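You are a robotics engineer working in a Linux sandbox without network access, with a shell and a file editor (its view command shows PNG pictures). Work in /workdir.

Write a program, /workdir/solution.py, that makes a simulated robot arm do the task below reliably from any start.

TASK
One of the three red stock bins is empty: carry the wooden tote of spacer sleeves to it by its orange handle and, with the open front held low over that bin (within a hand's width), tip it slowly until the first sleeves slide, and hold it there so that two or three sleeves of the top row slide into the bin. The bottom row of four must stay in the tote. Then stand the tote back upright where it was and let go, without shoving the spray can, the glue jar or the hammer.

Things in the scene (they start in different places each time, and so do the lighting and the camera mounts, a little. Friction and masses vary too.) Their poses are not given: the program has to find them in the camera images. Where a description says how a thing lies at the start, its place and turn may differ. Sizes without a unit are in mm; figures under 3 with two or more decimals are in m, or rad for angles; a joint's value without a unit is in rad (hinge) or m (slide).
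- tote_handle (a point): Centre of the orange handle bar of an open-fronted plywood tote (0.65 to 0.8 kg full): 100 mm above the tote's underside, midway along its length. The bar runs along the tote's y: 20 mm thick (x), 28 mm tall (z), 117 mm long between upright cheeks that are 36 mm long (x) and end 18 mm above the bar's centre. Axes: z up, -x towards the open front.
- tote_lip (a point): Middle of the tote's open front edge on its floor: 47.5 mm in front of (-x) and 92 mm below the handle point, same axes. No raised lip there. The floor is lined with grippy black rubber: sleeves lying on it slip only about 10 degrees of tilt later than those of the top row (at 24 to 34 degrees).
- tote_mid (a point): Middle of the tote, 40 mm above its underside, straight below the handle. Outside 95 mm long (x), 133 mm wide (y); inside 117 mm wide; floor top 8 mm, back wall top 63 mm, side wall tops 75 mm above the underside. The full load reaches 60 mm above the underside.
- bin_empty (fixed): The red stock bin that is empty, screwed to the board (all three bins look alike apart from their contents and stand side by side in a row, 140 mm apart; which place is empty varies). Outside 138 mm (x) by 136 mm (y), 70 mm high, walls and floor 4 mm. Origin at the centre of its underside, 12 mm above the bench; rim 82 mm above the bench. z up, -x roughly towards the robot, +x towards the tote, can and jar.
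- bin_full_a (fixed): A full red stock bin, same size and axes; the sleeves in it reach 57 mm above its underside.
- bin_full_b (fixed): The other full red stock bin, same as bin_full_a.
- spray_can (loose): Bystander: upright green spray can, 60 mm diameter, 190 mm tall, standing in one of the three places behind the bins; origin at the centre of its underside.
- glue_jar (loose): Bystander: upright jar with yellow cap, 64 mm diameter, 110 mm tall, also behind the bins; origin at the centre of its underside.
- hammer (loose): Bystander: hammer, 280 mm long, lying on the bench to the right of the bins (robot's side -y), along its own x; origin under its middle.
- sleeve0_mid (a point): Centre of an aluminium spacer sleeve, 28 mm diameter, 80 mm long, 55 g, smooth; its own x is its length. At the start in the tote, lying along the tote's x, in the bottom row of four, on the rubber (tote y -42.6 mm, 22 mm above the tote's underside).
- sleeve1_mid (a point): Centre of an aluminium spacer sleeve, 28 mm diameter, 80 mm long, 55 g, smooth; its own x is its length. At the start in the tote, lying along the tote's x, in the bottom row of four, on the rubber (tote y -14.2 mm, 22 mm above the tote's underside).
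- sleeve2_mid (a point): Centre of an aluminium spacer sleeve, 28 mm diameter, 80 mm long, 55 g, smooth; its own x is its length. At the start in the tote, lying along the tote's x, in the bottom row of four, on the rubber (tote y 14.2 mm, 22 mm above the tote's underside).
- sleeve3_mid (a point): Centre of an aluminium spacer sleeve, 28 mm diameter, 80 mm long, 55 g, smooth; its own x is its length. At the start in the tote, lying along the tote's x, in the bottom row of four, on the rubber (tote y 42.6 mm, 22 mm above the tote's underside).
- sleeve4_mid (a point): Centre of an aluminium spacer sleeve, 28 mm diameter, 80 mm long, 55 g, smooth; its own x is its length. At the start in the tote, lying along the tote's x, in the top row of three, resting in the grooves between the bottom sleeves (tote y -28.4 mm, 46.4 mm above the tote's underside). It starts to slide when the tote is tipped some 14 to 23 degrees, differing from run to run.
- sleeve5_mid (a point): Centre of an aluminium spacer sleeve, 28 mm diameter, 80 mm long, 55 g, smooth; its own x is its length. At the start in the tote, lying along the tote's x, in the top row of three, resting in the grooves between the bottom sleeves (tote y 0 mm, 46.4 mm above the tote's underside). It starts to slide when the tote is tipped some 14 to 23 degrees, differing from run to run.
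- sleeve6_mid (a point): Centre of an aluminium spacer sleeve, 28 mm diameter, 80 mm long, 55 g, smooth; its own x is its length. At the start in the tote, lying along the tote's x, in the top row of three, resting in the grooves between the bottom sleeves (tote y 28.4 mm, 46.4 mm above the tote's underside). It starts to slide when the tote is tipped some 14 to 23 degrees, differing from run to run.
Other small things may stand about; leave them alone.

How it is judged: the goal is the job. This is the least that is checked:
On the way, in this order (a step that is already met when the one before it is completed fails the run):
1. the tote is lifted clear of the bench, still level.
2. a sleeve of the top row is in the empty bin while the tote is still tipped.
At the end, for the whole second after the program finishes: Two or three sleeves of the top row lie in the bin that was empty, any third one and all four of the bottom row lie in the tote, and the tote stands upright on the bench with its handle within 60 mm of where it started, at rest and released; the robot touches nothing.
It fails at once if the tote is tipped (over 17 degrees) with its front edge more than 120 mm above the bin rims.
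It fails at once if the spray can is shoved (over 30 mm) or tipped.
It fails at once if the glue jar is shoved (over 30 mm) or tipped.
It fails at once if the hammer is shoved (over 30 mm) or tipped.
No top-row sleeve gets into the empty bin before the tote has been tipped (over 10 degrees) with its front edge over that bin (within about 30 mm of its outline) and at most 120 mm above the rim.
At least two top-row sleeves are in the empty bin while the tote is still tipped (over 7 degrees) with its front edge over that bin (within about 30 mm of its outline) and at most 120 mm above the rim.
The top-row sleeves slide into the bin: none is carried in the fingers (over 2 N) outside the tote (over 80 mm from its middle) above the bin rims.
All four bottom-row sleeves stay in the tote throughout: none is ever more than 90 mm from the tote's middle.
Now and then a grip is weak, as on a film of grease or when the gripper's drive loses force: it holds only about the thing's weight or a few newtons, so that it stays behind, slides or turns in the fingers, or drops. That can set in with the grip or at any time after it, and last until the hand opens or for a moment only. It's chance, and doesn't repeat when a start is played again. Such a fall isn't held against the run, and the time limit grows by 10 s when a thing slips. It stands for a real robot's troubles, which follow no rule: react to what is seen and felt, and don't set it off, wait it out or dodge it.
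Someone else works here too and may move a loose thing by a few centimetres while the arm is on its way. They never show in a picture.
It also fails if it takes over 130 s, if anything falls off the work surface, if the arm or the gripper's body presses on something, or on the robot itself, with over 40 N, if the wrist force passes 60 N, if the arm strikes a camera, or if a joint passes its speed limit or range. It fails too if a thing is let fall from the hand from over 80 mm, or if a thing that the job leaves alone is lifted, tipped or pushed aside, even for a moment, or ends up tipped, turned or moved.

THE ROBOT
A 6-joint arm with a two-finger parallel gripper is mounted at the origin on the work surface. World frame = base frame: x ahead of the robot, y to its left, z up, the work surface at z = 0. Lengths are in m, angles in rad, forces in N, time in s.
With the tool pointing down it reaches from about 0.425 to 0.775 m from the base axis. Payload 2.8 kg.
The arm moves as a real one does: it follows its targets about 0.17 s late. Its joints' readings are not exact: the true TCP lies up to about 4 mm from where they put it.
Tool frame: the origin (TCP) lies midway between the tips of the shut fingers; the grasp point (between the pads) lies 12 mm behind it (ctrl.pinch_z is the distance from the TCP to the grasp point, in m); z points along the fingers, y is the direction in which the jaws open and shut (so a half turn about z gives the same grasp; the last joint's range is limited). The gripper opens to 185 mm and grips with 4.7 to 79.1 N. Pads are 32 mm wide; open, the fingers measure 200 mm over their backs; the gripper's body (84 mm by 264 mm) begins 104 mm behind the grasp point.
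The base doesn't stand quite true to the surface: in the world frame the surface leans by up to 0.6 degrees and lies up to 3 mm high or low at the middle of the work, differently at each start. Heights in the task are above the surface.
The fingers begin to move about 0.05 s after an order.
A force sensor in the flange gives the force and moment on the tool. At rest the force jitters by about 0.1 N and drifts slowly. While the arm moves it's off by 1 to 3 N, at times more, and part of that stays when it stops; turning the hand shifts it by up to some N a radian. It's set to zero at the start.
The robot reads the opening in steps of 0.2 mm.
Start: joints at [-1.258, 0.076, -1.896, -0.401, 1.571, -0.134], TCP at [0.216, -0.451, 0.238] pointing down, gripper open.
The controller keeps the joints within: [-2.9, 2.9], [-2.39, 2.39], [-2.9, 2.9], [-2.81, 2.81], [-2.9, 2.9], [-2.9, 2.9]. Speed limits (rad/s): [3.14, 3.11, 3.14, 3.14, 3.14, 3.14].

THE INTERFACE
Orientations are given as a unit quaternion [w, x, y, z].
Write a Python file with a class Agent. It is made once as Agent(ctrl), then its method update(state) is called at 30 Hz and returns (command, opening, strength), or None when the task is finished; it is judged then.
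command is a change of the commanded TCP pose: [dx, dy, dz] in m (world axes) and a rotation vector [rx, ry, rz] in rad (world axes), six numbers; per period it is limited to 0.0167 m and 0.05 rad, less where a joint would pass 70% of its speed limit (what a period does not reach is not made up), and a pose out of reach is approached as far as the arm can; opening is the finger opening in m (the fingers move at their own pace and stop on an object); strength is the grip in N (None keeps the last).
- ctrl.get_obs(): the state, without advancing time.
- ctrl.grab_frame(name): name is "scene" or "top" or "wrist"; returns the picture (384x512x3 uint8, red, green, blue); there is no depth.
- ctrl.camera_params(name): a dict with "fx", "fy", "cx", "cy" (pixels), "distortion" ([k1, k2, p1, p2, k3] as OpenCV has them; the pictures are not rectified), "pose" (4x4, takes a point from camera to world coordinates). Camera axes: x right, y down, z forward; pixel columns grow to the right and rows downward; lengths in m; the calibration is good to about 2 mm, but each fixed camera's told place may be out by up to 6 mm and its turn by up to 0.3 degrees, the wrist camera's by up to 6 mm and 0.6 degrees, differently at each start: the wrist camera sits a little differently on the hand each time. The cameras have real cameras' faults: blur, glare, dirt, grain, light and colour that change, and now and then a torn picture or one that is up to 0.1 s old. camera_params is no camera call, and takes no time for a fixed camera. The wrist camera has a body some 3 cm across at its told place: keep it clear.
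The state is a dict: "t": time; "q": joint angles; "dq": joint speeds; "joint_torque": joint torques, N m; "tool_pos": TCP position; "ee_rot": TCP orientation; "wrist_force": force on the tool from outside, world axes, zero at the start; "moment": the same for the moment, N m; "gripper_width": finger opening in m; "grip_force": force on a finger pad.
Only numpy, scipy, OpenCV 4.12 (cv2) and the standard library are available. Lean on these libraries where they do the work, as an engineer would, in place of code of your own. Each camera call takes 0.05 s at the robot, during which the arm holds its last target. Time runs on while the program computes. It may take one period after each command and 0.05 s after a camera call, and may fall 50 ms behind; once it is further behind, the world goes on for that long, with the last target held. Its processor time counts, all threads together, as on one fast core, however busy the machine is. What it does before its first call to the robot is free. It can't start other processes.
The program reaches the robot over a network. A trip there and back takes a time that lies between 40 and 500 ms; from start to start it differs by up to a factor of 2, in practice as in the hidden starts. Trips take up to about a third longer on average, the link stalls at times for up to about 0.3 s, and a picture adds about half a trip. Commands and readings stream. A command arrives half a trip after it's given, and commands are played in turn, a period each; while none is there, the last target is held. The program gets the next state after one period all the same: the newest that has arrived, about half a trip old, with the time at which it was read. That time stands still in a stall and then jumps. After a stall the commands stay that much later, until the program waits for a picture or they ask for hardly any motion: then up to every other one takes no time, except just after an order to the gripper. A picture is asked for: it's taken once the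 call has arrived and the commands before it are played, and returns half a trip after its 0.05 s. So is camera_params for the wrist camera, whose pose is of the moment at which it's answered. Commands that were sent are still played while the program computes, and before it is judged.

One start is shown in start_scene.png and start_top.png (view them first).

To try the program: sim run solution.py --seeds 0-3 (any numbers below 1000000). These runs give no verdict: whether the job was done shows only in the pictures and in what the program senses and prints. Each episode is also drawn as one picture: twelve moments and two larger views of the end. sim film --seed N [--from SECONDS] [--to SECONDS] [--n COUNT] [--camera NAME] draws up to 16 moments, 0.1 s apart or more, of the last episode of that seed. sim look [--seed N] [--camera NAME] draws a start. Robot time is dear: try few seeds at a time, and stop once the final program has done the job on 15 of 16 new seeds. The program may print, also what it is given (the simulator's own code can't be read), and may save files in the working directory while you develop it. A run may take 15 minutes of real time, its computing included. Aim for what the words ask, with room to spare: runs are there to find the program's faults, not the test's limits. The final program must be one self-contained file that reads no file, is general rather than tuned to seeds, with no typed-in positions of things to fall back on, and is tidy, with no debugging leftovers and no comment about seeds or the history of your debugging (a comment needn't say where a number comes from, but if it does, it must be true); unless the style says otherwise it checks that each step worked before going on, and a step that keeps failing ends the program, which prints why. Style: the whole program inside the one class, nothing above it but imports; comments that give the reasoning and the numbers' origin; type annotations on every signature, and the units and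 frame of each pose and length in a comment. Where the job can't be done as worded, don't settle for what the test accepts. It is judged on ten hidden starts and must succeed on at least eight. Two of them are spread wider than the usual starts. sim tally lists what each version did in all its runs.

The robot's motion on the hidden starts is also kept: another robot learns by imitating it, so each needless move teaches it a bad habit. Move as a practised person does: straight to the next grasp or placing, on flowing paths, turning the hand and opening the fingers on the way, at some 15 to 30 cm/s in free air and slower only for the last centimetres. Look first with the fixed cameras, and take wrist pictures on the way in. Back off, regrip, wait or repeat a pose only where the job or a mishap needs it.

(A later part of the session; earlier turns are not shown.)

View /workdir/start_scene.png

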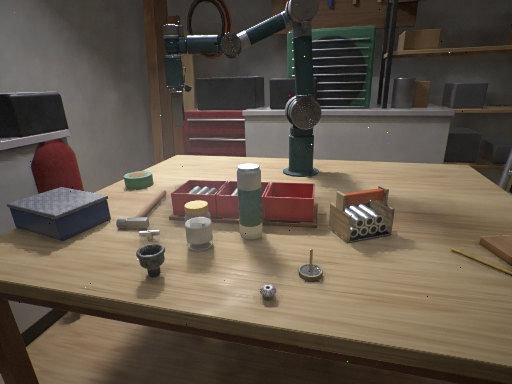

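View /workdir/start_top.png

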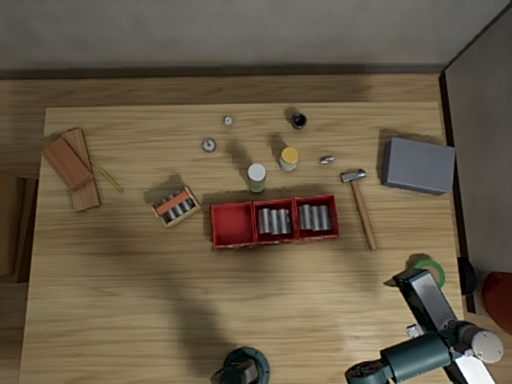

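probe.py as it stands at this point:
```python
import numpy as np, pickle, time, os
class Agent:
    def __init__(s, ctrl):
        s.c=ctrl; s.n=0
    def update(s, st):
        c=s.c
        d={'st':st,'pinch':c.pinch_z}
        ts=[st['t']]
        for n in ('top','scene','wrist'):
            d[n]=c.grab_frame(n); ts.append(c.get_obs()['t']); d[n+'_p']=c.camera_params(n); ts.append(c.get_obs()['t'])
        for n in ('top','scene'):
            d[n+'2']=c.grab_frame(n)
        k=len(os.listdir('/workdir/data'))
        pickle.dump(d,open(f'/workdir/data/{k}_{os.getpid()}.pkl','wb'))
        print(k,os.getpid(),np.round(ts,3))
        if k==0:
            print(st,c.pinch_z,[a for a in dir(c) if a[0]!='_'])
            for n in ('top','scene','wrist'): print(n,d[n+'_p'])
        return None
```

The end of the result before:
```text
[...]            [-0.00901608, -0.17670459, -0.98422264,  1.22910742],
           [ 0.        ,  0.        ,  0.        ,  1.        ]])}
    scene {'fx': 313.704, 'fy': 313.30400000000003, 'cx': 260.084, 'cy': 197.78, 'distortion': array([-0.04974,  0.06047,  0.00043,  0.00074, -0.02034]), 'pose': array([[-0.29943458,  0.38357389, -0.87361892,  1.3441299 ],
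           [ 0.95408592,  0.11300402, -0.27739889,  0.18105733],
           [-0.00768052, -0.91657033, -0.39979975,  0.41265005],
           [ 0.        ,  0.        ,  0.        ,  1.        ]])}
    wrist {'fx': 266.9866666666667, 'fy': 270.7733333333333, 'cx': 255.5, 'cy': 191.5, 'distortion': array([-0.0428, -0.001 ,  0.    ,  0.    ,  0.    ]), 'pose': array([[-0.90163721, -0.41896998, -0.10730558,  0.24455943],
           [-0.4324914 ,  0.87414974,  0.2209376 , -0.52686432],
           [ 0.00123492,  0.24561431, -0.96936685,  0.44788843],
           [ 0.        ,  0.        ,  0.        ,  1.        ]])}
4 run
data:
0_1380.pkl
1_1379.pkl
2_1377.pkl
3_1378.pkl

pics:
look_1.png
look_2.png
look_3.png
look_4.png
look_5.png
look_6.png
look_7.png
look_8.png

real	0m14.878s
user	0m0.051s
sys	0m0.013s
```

```bash
cd /workdir; sed -i "s/if k==0:/if False:/; s/for n in ('top','scene'):/for n in ():/" probe.py; sim run probe.py --seeds 4-27 > probe.log; grep -A3 '^seed' probe.log | grep -v peaks | grep -v printed | paste - - | head -30; ls data
```

```text
seed 4: ran (2.88 s)	    4 2477 [0.    0.317 0.317 0.758 0.758 1.192 1.45 ]
seed 5: ran (3.15 s)	    5 2478 [0.    0.358 0.358 0.867 0.867 1.383 1.7  ]
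seed 6: ran (2.68 s)	    6 2481 [0.    0.275 0.275 0.658 0.658 1.033 1.275]
seed 7: ran (3.06 s)	    7 2479 [0.    0.342 0.342 0.833 0.833 1.317 1.608]
seed 8: ran (2.57 s)	    8 3153 [0.    0.258 0.258 0.608 0.608 0.958 1.167]
seed 9: ran (3.38 s)	    10 3156 [0.    0.4   0.4   0.975 0.975 1.55  1.9  ]
seed 10: ran (2.58 s)	    9 3159 [0.    0.258 0.258 0.617 0.617 0.975 1.175]
seed 11: ran (3.38 s)	    11 3162 [0.    0.4   0.4   0.975 0.975 1.558 1.9  ]
seed 12: ran (2.69 s)	    12 3855 [0.    0.283 0.283 0.675 0.675 1.058 1.283]
seed 13: ran (2.99 s)	    13 3885 [0.    0.325 0.325 0.8   0.8   1.267 1.558]
seed 14: ran (3.24 s)	    15 3888 [0.    0.383 0.383 0.917 0.917 1.45  1.783]
seed 15: ran (2.57 s)	    14 3891 [0.    0.25  0.25  0.608 0.608 0.967 1.167]
seed 16: ran (2.98 s)	    16 4396 [0.    0.333 0.333 0.792 0.792 1.267 1.542]
seed 17: ran (2.83 s)	    17 4611 [0.    0.3   0.3   0.725 0.725 1.15  1.408]
seed 18: ran (3.43 s)	    19 4615 [0.    0.417 0.417 1.008 1.008 1.592 1.95 ]
seed 19: ran (2.84 s)	    18 4639 [0.    0.308 0.308 0.742 0.742 1.158 1.417]
seed 20: ran (3.03 s)	    20 5228 [0.    0.35  0.35  0.817 0.817 1.308 1.592]
seed 21: ran (2.79 s)	    21 5335 [0.    0.3   0.3   0.717 0.717 1.133 1.367]
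seed 22: ran (2.69 s)	    22 5338 [0.    0.275 0.275 0.667 0.667 1.058 1.283]
seed 23: ran (3.42 s)	    23 5364 [0.    0.408 0.408 0.992 0.992 1.592 1.942]
seed 24: ran (3.35 s)	    24 5853 [0.    0.4   0.4   0.958 0.958 1.525 1.883]
seed 25: ran (3.27 s)	    26 6009 [0.    0.375 0.375 0.917 0.917 1.475 1.8  ]
seed 26: ran (2.63 s)	    25 6012 [0.    0.275 0.275 0.633 0.633 1.    1.217]
seed 27: ran (3.09 s)	    27 6066 [0.    0.342 0.342 0.842 0.842 1.35  1.642]
0_1380.pkl
10_3156.pkl
11_3162.pkl
12_3855.pkl
13_3885.pkl
14_3891.pkl
15_3888.pkl
16_4396.pkl
17_4611.pkl
18_4639.pkl
19_4615.pkl
1_1379.pkl
20_5228.pkl
21_5335.pkl
22_5338.pkl
23_5364.pkl
24_5853.pkl
25_6012.pkl
26_6009.pkl
27_6066.pkl
2_1377.pkl
3_1378.pkl
4_2477.pkl
5_2478.pkl
6_2481.pkl
7_2479.pkl
8_3153.pkl
9_3159.pkl
```

```bash
cd /workdir; mkdir -p d; python3 - <<'E'
import re,shutil,pickle,cv2,numpy as np
m={0:'2_1377',1:'3_1378',2:'1_1379',3:'0_1380'}
for s,k,p in re.findall(r'seed (\d+):.*?printed:\s+(\d+) (\d+)',open('probe.log').read(),re.S): m[int(s)]=f'{k}_{p}'
for s,f in m.items(): shutil.copy(f'data/{f}.pkl',f'd/{s}.pkl')
D=[pickle.load(open(f'd/{s}.pkl','rb')) for s in range(28)]
# ortho-rectified crops
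def ortho(d,n,z,res=0.002):
    p=d[n+'_p'];T=np.linalg.inv(p['pose'])
    X,Y=np.meshgrid(np.arange(0.85,0.28,-res),np.arange(0.42,-0.42,-res),indexing='ij')
    P=np.stack([X,Y,X*0+z],-1).reshape(-1,3)
    uv,_=cv2.projectPoints(P,cv2.Rodrigues(T[:3,:3])[0],T[:3,3],np.array([[p['fx'],0,p['cx']],[0,p['fy'],p['cy']],[0,0,1]]),p['distortion'])
    uv=uv.reshape(*X.shape,2).astype('f4')
    return cv2.remap(d[n],uv,None,cv2.INTER_CUBIC)[...,::-1].copy()
O=[ortho(d,'top',0.09) for d in D]
for i,o in enumerate(O): cv2.putText(o,str(i),(5,20),0,.7,(255,255,255),2)
for j,(a,b) in enumerate([(0,16),(16,28)]):
    cv2.imwrite(f'm{j}.png',np.vstack([np.hstack(O[i:i+4]) for i in range(a,b,4)]))
S=[d['scene'][110:330,60:480,::-1] for d in D]
cv2.imwrite('m2.png',np.vstack([np.hstack(S[i:i+4]) for i in range(0,28,4)]))
from scipy.spatial.transform import Rotation as R
for d in D[:6]:
    st=d['st'];Rt=R.from_quat(st['ee_rot'],scalar_first=True).as_matrix();T=np.eye(4);T[:3,:3]=Rt;T[:3,3]=st['tool_pos']
    print(np.round(np.linalg.inv(T)@d['wrist_p']['pose'],4)[:3].tolist(),d['wrist_p']['fx'],d['top_p']['pose'][:3,3],d['scene_p']['pose'][:3,3])
E
rm -r data
```

View /workdir/m0.png

View /workdir/m1.png

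View /workdir/m2.png

```text
[[0.0004, -0.9696, -0.2447, 0.0807], [1.0, 0.0001, 0.0014, 0.0071], [-0.0014, -0.2447, 0.9696, -0.2098]] 266.9866666666667 [ 0.37220846 -0.06361153  1.20893841] [1.32973468 0.18916419 0.42361278]
[[0.0005, -0.9696, -0.2447, 0.0807], [1.0, 0.0001, 0.0014, 0.0071], [-0.0014, -0.2447, 0.9696, -0.2098]] 266.9866666666667 [ 0.36466794 -0.04563662  1.22908709] [1.33557723 0.17031115 0.37490706]
[[0.0004, -0.9698, -0.2438, 0.0809], [1.0, 0.0001, 0.0016, 0.0071], [-0.0015, -0.2438, 0.9698, -0.2103]] 266.9866666666667 [ 0.36375544 -0.03790368  1.23177848] [1.34824965 0.19485428 0.40794963]
[[0.0004, -0.9698, -0.2438, 0.0809], [1.0, 0.0001, 0.0016, 0.0071], [-0.0015, -0.2438, 0.9698, -0.2103]] 266.9866666666667 [ 0.36673196 -0.04969731  1.22910742] [1.3441299  0.18105733 0.41265005]
[[0.0004, -0.9698, -0.2438, 0.0809], [1.0, 0.0001, 0.0016, 0.0071], [-0.0015, -0.2438, 0.9698, -0.2103]] 266.9866666666667 [ 0.36279705 -0.05723708  1.23507135] [1.34814978 0.20803492 0.40448125]
[[0.0004, -0.9698, -0.2438, 0.0809], [1.0, 0.0001, 0.0016, 0.0071], [-0.0015, -0.2438, 0.9698, -0.2103]] 266.9866666666667 [ 0.36467217 -0.04493298  1.21765851] [1.33606413 0.17582618 0.4065436 ]
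```

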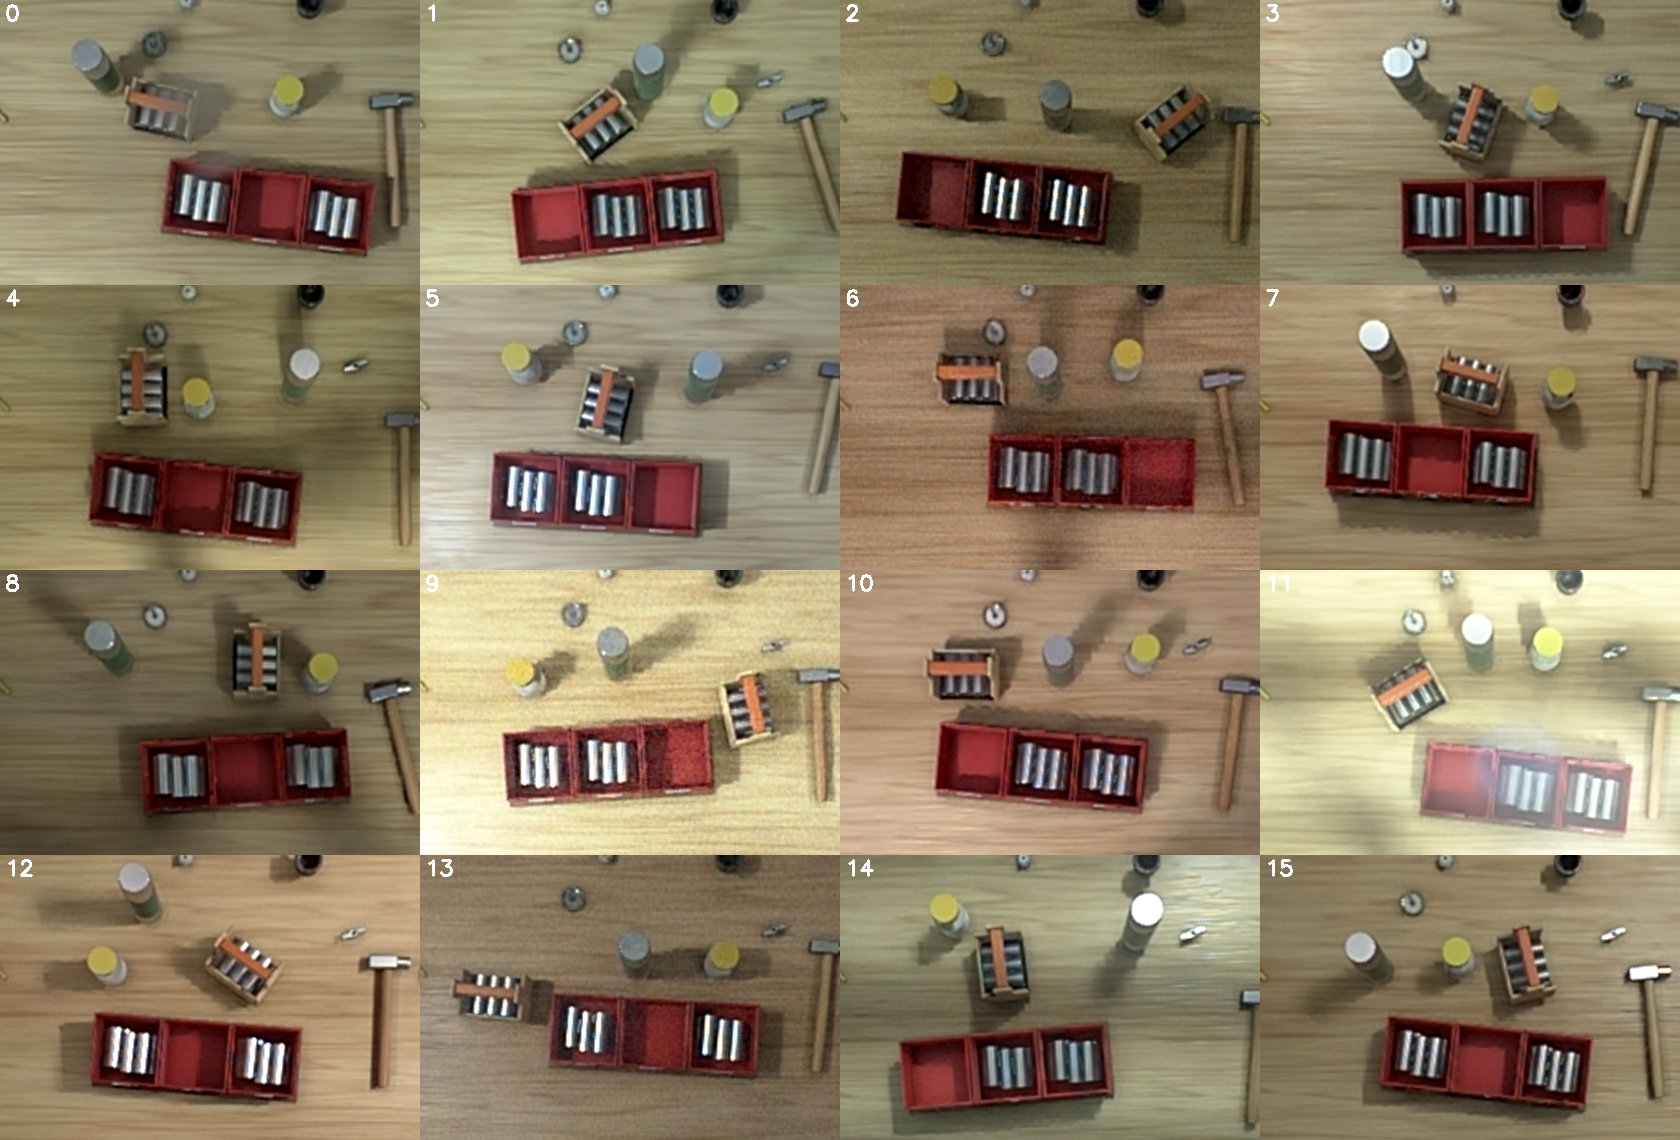

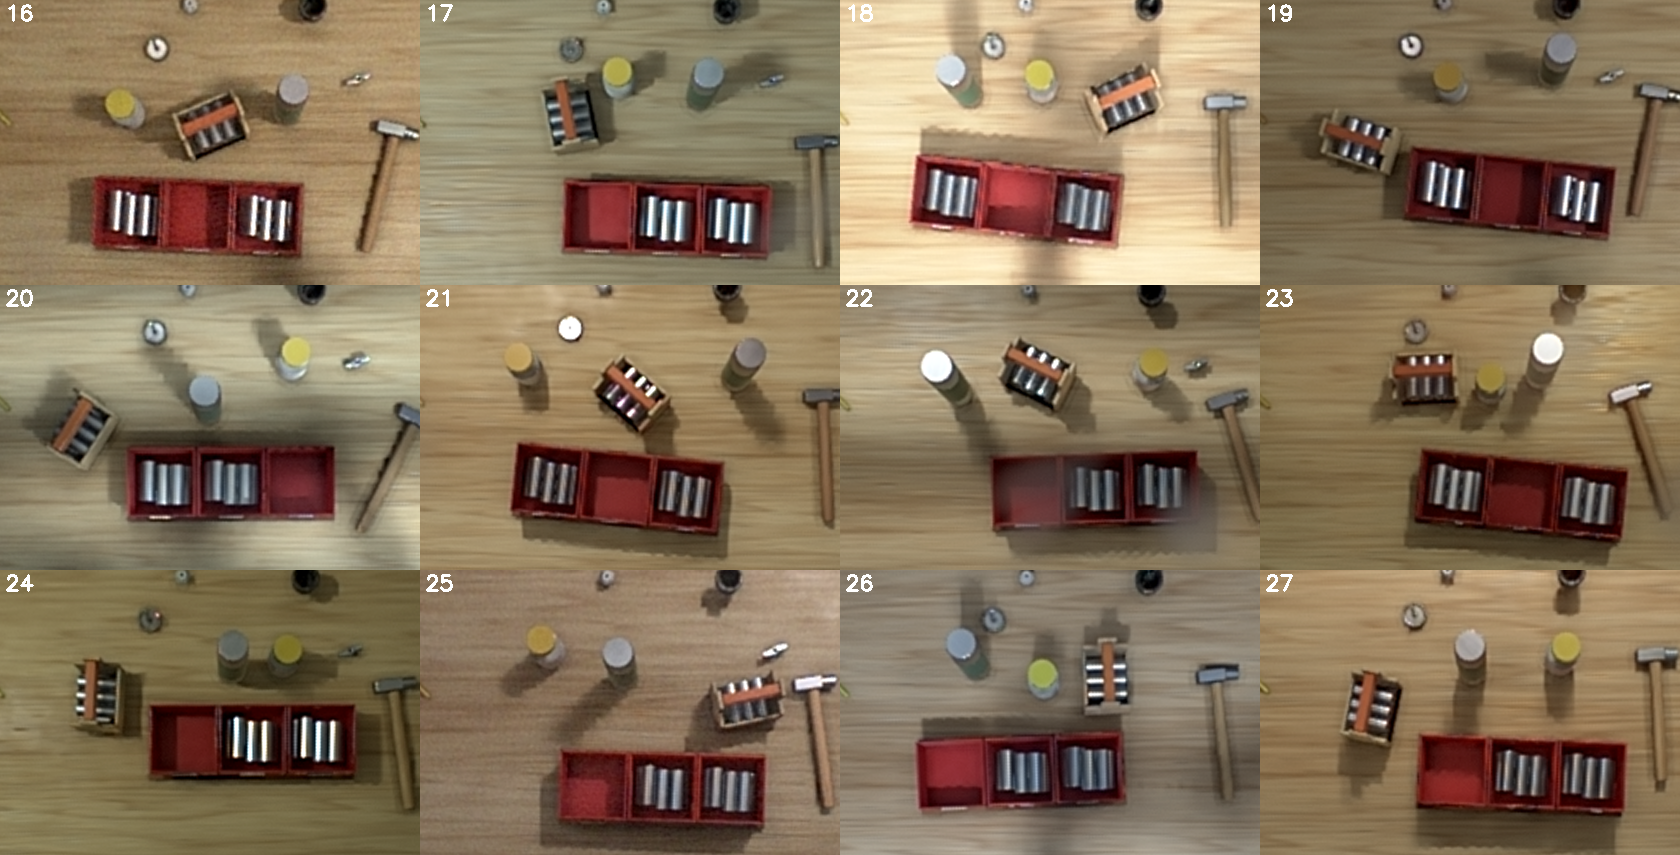

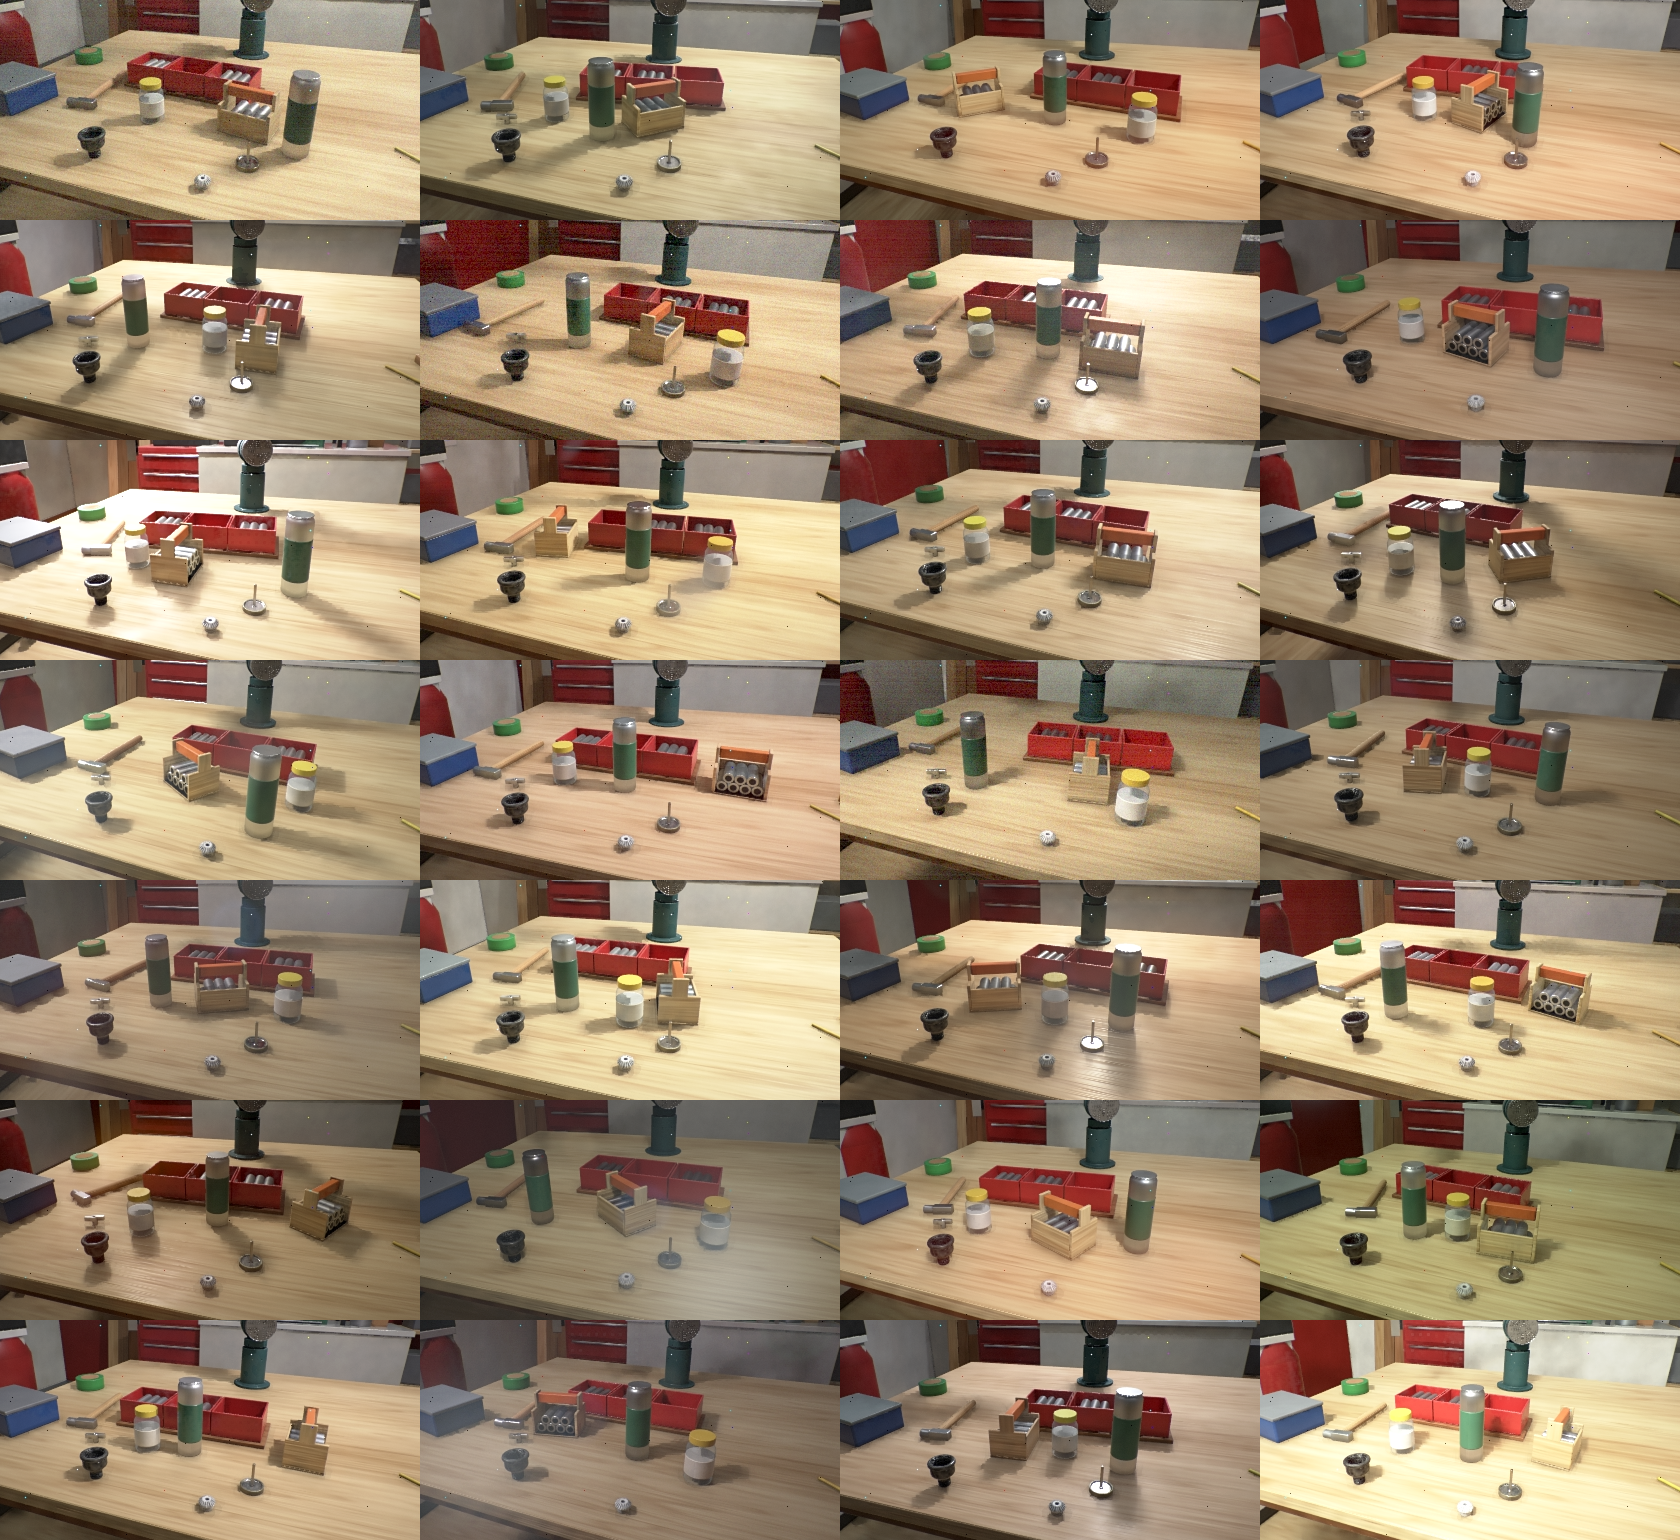

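```bash
cd /workdir; python3 - <<'E'
import pickle,cv2,numpy as np
D={s:pickle.load(open(f'd/{s}.pkl','rb')) for s in range(28)}
def crop(d,n,P,r,k):
    p=d[n+'_p'];T=np.linalg.inv(p['pose']);c=T[:3,:3]@P+T[:3,3];u=p['fx']*c[0]/c[2]+p['cx'];v=p['fy']*c[1]/c[2]+p['cy']
    return cv2.resize(cv2.getRectSubPix(d[n],(2*r,2*r),(u,v)),(400,400),interpolation=cv2.INTER_CUBIC)[...,::-1]
L={0:(160,108),7:(212,95),9:(328,140),11:(150,122),6:(132,95),20:(82,145),26:(267,110),13:(70,140)}
A=[];B=[]
for s,(u,v) in L.items():
    P=np.array([.85-v*.002,.42-u*.002,.07])
    A.append(crop(D[s],'top',P,36,0));B.append(crop(D[s],'scene',P,55,0))
cv2.imwrite('m.png',np.vstack([np.hstack(A[:4]),np.hstack(B[:4]),np.hstack(A[4:]),np.hstack(B[4:])]))
E
```

View /workdir/m.png

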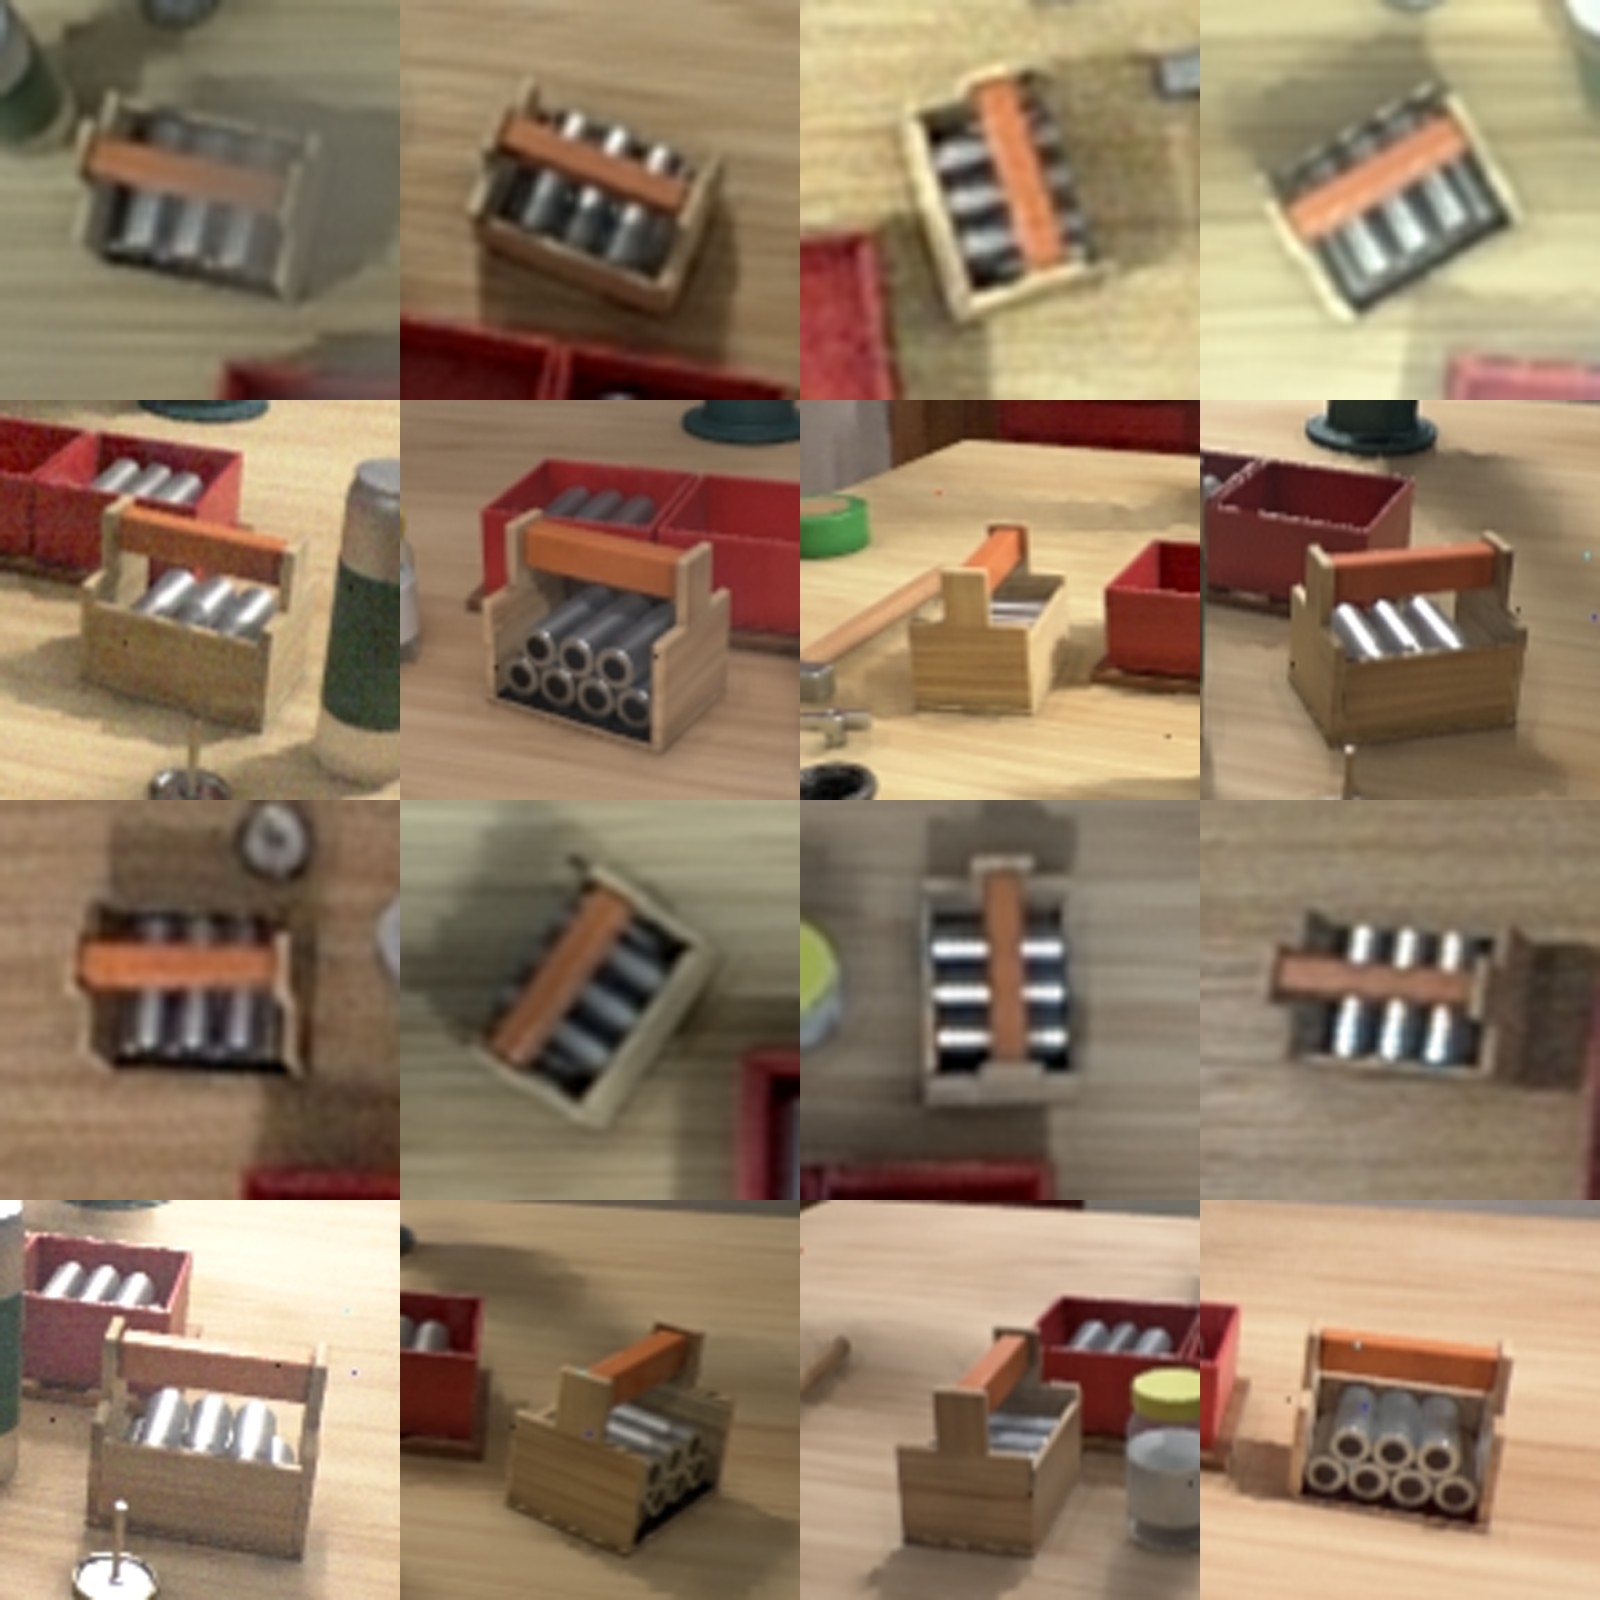

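```bash
cd /workdir; cat > vis.py <<'E'
import pickle,cv2,numpy as np,time
from scipy.optimize import minimize
from scipy.spatial.transform import Rotation as Rot
def mkview(img,p):
    rgb=cv2.GaussianBlur(img.astype('f4'),(0,0),0.7)
    s=rgb.sum(2)+60
    f=np.dstack([(rgb[...,0]-rgb[...,1])/s,(rgb[...,1]-rgb[...,2])/s,0.1*np.log(s)])
    return dict(p,f=f,img=img)
def project(v,P):
    c=(P-v['pose'][:3,3])@v['pose'][:3,:3]
    xy=c[...,:2]/c[...,2:]
    r2=(xy**2).sum(-1,keepdims=True);k=v['distortion']
    xy=xy*(1+r2*(k[0]+r2*(k[1]+r2*k[4])))
    return (xy*[v['fx'],v['fy']]+[v['cx'],v['cy']]).astype('f4')
def sample(v,P):
    uv=project(v,P)
    return cv2.remap(v['f'],uv.reshape(-1,uv.shape[-2],2),None,cv2.INTER_LINEAR,borderMode=cv2.BORDER_REPLICATE).reshape(P.shape)
RES=.003
GX,GY=np.meshgrid(np.arange(.25,.87,RES),np.arange(-.52,.52,RES),indexing='ij')
def ortho(v,z): return sample(v,np.dstack([GX,GY,GX*0+z]))
def rect(yaw,cx,hx,hy,n):
    g=np.arange(-n,n+1)*RES;X,Y=np.meshgrid(g,g,indexing='ij')
    x=X*np.cos(yaw)+Y*np.sin(yaw);y=-X*np.sin(yaw)+Y*np.cos(yaw)
    k=np.clip((hx-abs(x-cx))/RES+.5,0,1)*np.clip((hy-abs(y))/RES+.5,0,1)
    return (k/k.sum()).astype('f4')
def T4(p):
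    T=np.eye(4);c,s=np.cos(p[2]),np.sin(p[2]);T[:2,:2]=[[c,-s],[s,c]];T[:2,3]=p[:2]
    if len(p)>3:T[2,3]=p[3]
    return T
# material, x0,x1,y0,y1,z0,z1
TOTE=np.array([[0,-75,75,-95,95,-1,0],[1,-10,10,-58.5,58.5,86,114],[2,-47.5,47.5,58.5,66.5,0,75],[2,-47.5,47.5,-66.5,-58.5,0,75],
 [2,-18,18,58.5,66.5,75,118],[2,-18,18,-66.5,-58.5,75,118],[2,39.5,47.5,-58.5,58.5,0,63],[3,-47.5,39.5,-58.5,58.5,0,8],
 [4,-41,39.5,-56,56,8,30],[5,-41,39.5,-40,40,30,56]])*([1]+[.001]*6)
def cast(v,T,B,step):
    o=(v['pose'][:3,3]-T[:3,3])@T[:3,:3]
    lo=B[:,1::2];hi=B[:,2::2];a=lo.min(0);b=hi.max(0)
    C=np.array(np.meshgrid(*zip(a,b))).reshape(3,-1).T
    uv=project(v,C@T[:3,:3].T+T[:3,3])
    u0=np.maximum(uv.min(0),0);u1=np.minimum(uv.max(0),[511,383])
    step=np.sqrt(np.prod(u1-u0)/step)
    U=np.dstack(np.meshgrid(np.arange(u0[0],u1[0],step),np.arange(u0[1],u1[1],step))).reshape(-1,2)
    U+=np.random.default_rng(0).uniform(-.5,.5,U.shape)*step
    d=np.c_[(U-[v['cx'],v['cy']])/[v['fx'],v['fy']],np.ones(len(U))]@v['pose'][:3,:3].T@T[:3,:3]
    t0=(lo-o).T[:,:,None]/d.T[:,None];t1=(hi-o).T[:,:,None]/d.T[:,None]
    tn=np.minimum(t0,t1).max(0);tf=np.maximum(t0,t1).min(0)
    tn[tn>tf]=np.inf
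    k=tn.argmin(0);t=tn.min(0);ok=np.isfinite(t)
    return o+d[ok]*t[ok,None],B[k[ok],0].astype(int)
def unexplained(v,T,P,lab,w):
    f=sample(v,P@T[:3,:3].T+T[:3,3])*w
    n=np.bincount(lab)+1e-9
    f=f-f.mean(0)
    return 1-sum((np.bincount(lab,f[:,i])**2/n).sum() for i in range(3))/(f**2).sum()
def fit(v,B,p,w,n=4000,steps=(.005,.005,.06)):
    p=np.array(p,float);st=np.array(steps)
    for sc in (1,.4):
        P,lab=cast(v,T4(p),B,n)
        r=minimize(lambda x:unexplained(v,T4(p+x*st),P,lab,w),np.zeros(len(p)),method='Nelder-Mead',options=dict(initial_simplex=np.vstack([np.zeros(len(p)),np.eye(len(p))*sc]),xatol=.06,fatol=1,maxfev=60))
        p=p+r.x*st
    return p,1-r.fun
BINS=np.array([[0,-105,105,-245,245,-1,0],[1,-69,69,-208,208,12,82]])*([1]+[.001]*6)
def find_bins(top):
    f=ortho(top,.082);red=f[...,0]-.7*f[...,1]
    red=np.clip(red-np.median(red),0,None);red=np.minimum(red,np.percentile(red,96))
    m=(red>.5*red.max()).astype('u1')
    m=cv2.morphologyEx(m,cv2.MORPH_CLOSE,np.ones((5,5)))
    best=None
    for yaw in np.radians(np.arange(-30,31,5)):
        s=cv2.filter2D(red,-1,rect(yaw,0,.069,.208,76),borderType=0);i=np.unravel_index(s.argmax(),s.shape)
        if best is None or s[i]>best[0]:best=(s[i],GX[i],GY[i],yaw)
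    return best[1:]
def bins_model():
    B=[[0,-105,105,-245,245,-1,0],[1,-69,69,-208,208,12,16],[1,-69,-65,-208,208,12,82],[1,65,69,-208,208,12,82]]
    for y,h in((-206,2),(-70,6),(70,6),(206,2)):B.append([1,-69,69,y-h,y+h,12,82])
    for i in range(3):B.append([2+i,-42,42,140*(i-1)-52,140*(i-1)+52,16,55])
    return np.array(B)*([1]+[.001]*6)
BINS=bins_model()
def find_tote(top,bins):
    f=ortho(top,.105);warm=f[...,0]+.6*f[...,1]
    c,s_=np.cos(bins[2]),np.sin(bins[2]);x=(GX-bins[0])*c+(GY-bins[1])*s_;y=-(GX-bins[0])*s_+(GY-bins[1])*c
    free=(abs(x)>.09)|(abs(y)>.23)
    best=None
    for yaw in np.radians(np.arange(0,180,10)):
        b,l,r=[cv2.filter2D(warm,-1,rect(yaw,cx,hx,hy,22)) for cx,hx,hy in((0,.009,.056),(-.023,.008,.045),(.023,.008,.045))]
        s=(b-np.maximum(l,r))*free;i=np.unravel_index(s.argmax(),s.shape)
        if best is None or s[i]>best[0]:best=(s[i],GX[i],GY[i],yaw)
    return best
def draw(im,v,T,B,col=(0,255,0),k=1,off=(0,0)):
    for b in B[B[:,0]>0]:
        C=np.array([[x,y,z] for x in b[1:3] for y in b[3:5] for z in b[5:7]])
        uv=((project(v,C@T[:3,:3].T+T[:3,3])-off+.5)*k-.5)
        for i in range(8):
            for j in (1,2,4):
                if not i&j and (i&1 or j==1): cv2.line(im,tuple(np.int32(uv[i]*16)),tuple(np.int32(uv[i|j]*16)),col,1,cv2.LINE_AA,4)
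if __name__=='__main__':
    O=[]
    for s in range(28):
        d=pickle.load(open(f'd/{s}.pkl','rb'));t0=time.process_time()
        top=mkview(d['top'],d['top_p']);sc=mkview(d['scene'],d['scene_p'])
        b0=find_bins(top);b,q=fit(top,BINS,b0,np.array([1,.5,0]),6000,(.005,.005,.03))
        T=T4(b);g=np.array([[x,y,.045] for x in np.linspace(-.03,.03,9) for y in np.linspace(-.035,.035,9)])
        red=[(sample(top,(g+[0,y,0])@T[:3,:3].T+T[:3,3])[:,0]).mean() for y in(-.14,0,.14)]
        t1=time.process_time()
        c=find_tote(top,b);t2=time.process_time()
        w=np.array([1,1,.4])
        R=[fit(top,TOTE,np.array(c[1:])+[0,0,a],w) for a in(0,np.pi)]
        S=[fit(sc,TOTE,r[0],w) for r in R]
        k=int(R[1][1]+S[1][1]>R[0][1]+S[0][1])
        print(s,b.round(3),round(q,2),np.round(red,2),round(float(c[0]),3),R[k][0].round(3),'top %.2f %.2f sc %.2f %.2f'%(R[k][1],R[1-k][1],S[k][1],S[1-k][1]),((S[k][0]-R[k][0])*[1e3,1e3,57]).round(0),np.round([t1-t0,t2-t1,time.process_time()-t2],2))
        u=project(top,np.array([*R[k][0][:2],.07]));off=np.int32(u)-35
        im=cv2.resize(d['top'][off[1]:off[1]+70,off[0]:off[0]+70,::-1],None,fx=3.5,fy=3.5,interpolation=cv2.INTER_CUBIC)
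        draw(im,top,T4(R[k][0]),TOTE[[1,6]],k=3.5,off=off);O.append(im)
    cv2.imwrite('m.png',np.vstack([np.hstack(O[i:i+7]) for i in range(0,28,7)]))
E
OMP_NUM_THREADS=1 OPENBLAS_NUM_THREADS=1 python3 vis.py
```

View /workdir/m.png

```text
0 [ 0.44  -0.116 -0.119] 0.78 [-0.02  0.29 -0.02] 0.082 [0.643 0.104 6.048] top 0.60 0.57 sc 0.79 0.64 [-29.  -8.   6.] [0.31 0.38 0.34]
1 [0.422 0.029 0.098] 0.81 [-0.04 -0.03  0.28] 0.141 [0.613 0.071 0.656] top 0.75 0.69 sc 0.78 0.58 [19. -9.  3.] [0.26 0.33 0.32]
2 [ 0.458  0.101 -0.098] 0.72 [-0.02 -0.02  0.24] 0.167 [ 0.614 -0.253  0.683] top 0.71 0.68 sc 0.84 0.77 [12. 14.  4.] [0.31 0.37 0.38]
3 [ 0.424 -0.068  0.018] 0.79 [ 0.3  -0.03 -0.03] 0.145 [ 6.180e-01 -1.000e-03  4.358e+00] top 0.66 0.67 sc 0.73 0.70 [7. 6. 4.] [0.3  0.4  0.36]
4 [ 0.427  0.032 -0.103] 0.82 [0.01 0.34 0.  ] 0.146 [0.652 0.144 1.576] top 0.76 0.71 sc 0.63 0.60 [-8.  0.  1.] [0.28 0.39 0.33]
5 [ 0.437  0.072 -0.058] 0.79 [ 0.26 -0.03 -0.03] 0.164 [0.619 0.053 1.368] top 0.75 0.69 sc 0.69 0.67 [-3. -1. -1.] [0.28 0.37 0.33]
6 [ 0.48  -0.083 -0.03 ] 0.81 [0.32 0.02 0.02] 0.118 [ 0.675  0.16  -0.028] top 0.61 0.52 sc 0.63 0.34 [1. 2. 0.] [0.36 0.41 0.4 ]
7 [ 0.503  0.081 -0.065] 0.74 [-0.01  0.32 -0.01] 0.111 [6.720e-01 1.000e-03 2.921e+00] top 0.52 0.58 sc 0.89 0.77 [-11.   0.  -3.] [0.29 0.4  0.33]
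8 [ 0.452 -0.072  0.067] 0.79 [-0.01  0.33 -0.02] 0.149 [ 0.67  -0.093  4.69 ] top 0.68 0.65 sc 0.44 0.38 [8. 3. 2.] [0.35 0.42 0.44]
9 [0.471 0.045 0.062] 0.76 [0.27 0.   0.  ] 0.126 [ 0.58  -0.247  4.902] top 0.70 0.69 sc 0.59 0.56 [-7.  5.  1.] [0.3  0.4  0.34]
10 [ 0.461  0.021 -0.102] 0.78 [0.01 0.01 0.32] 0.13 [ 0.654  0.182 -0.016] top 0.67 0.62 sc 0.85 0.65 [-2.  4.  1.] [0.33 0.42 0.39]
11 [ 0.418 -0.11  -0.132] 0.68 [-0.01 -0.02  0.13] 0.115 [0.615 0.129 0.52 ] top 0.78 0.73 sc 0.81 0.63 [12. -2. -0.] [0.31 0.4  0.32]
12 [ 0.451  0.029 -0.083] 0.75 [0.01 0.34 0.01] 0.149 [ 0.638 -0.07   2.515] top 0.70 0.72 sc 0.80 0.66 [ 5.  2. -0.] [0.3  0.38 0.3 ]
13 [ 0.495 -0.047 -0.06 ] 0.75 [-0.01  0.29 -0.01] 0.091 [0.575 0.286 3.018] top 0.56 0.59 sc 0.73 0.69 [-10.  -3.   3.] [0.32 0.37 0.36]
14 [0.427 0.091 0.09 ] 0.78 [-0.03 -0.03  0.27] 0.149 [0.64  0.103 1.708] top 0.67 0.62 sc 0.59 0.56 [ 8. -5. -1.] [0.31 0.38 0.36]
15 [ 0.438 -0.033 -0.113] 0.77 [-0.    0.27 -0.  ] 0.118 [ 0.639 -0.114  4.965] top 0.60 0.60 sc 0.66 0.65 [17.  3. -1.] [0.31 0.39 0.38]
16 [ 0.421  0.025 -0.039] 0.79 [0.02 0.34 0.02] 0.128 [ 0.612 -0.     0.376] top 0.68 0.65 sc 0.86 0.64 [11. 11.  1.] [0.32 0.38 0.42]
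17 [ 0.416 -0.071 -0.041] 0.77 [-0.03 -0.03  0.3 ] 0.182 [0.625 0.127 1.771] top 0.75 0.72 sc 0.71 0.72 [ 6. -6. -0.] [0.33 0.38 0.35]
18 [ 0.453  0.07  -0.108] 0.8 [-0.01  0.29 -0.01] 0.126 [ 0.665 -0.149  0.423] top 0.74 0.67 sc 0.81 0.64 [ 5.  3. -4.] [0.29 0.36 0.35]
19 [ 0.468 -0.082 -0.106] 0.77 [0.   0.31 0.  ] 0.169 [0.574 0.228 2.825] top 0.70 0.71 sc 0.84 0.77 [-14.  -4.   1.] [0.3  0.32 0.31]
20 [ 0.459 -0.043  0.008] 0.79 [ 0.26 -0.03 -0.03] 0.128 [0.57  0.274 4.137] top 0.71 0.71 sc 0.74 0.69 [ 3.  0. -0.] [0.34 0.39 0.29]
21 [ 0.446  0.028 -0.101] 0.78 [0.03 0.3  0.03] 0.122 [6.400e-01 1.000e-03 5.574e+00] top 0.56 0.54 sc 0.78 0.70 [-15. -11.  -1.] [0.28 0.38 0.32]
22 [ 0.445 -0.089  0.034] 0.52 [-0.01 -0.01  0.14] 0.138 [0.687 0.031 5.81 ] top 0.71 0.64 sc 0.83 0.73 [3. 7. 0.] [0.27 0.41 0.33]
23 [ 0.432 -0.105 -0.1  ] 0.8 [0.01 0.33 0.01] 0.125 [0.677 0.092 0.017] top 0.72 0.66 sc 0.92 0.84 [-9.  8.  3.] [0.31 0.42 0.43]
24 [ 0.515 -0.08  -0.001] 0.72 [-0.01 -0.01  0.32] 0.118 [0.608 0.236 1.502] top 0.60 0.57 sc 0.70 0.69 [ 1. -5.  0.] [0.3  0.41 0.38]
25 [ 0.416 -0.064 -0.022] 0.8 [0.01 0.01 0.3 ] 0.124 [ 0.597 -0.238  3.33 ] top 0.60 0.63 sc 0.86 0.77 [ 5. -1.  1.] [0.32 0.35 0.32]
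26 [0.451 0.061 0.032] 0.81 [-0.03 -0.03  0.32] 0.14 [ 0.642 -0.115  1.611] top 0.66 0.66 sc 0.62 0.57 [24. 10.  3.] [0.29 0.38 0.38]
27 [ 0.445 -0.103 -0.032] 0.78 [0.02 0.01 0.35] 0.139 [0.584 0.208 1.376] top 0.68 0.63 sc 0.63 0.64 [-2.  5.  1.] [0.3  0.38 0.33]
```

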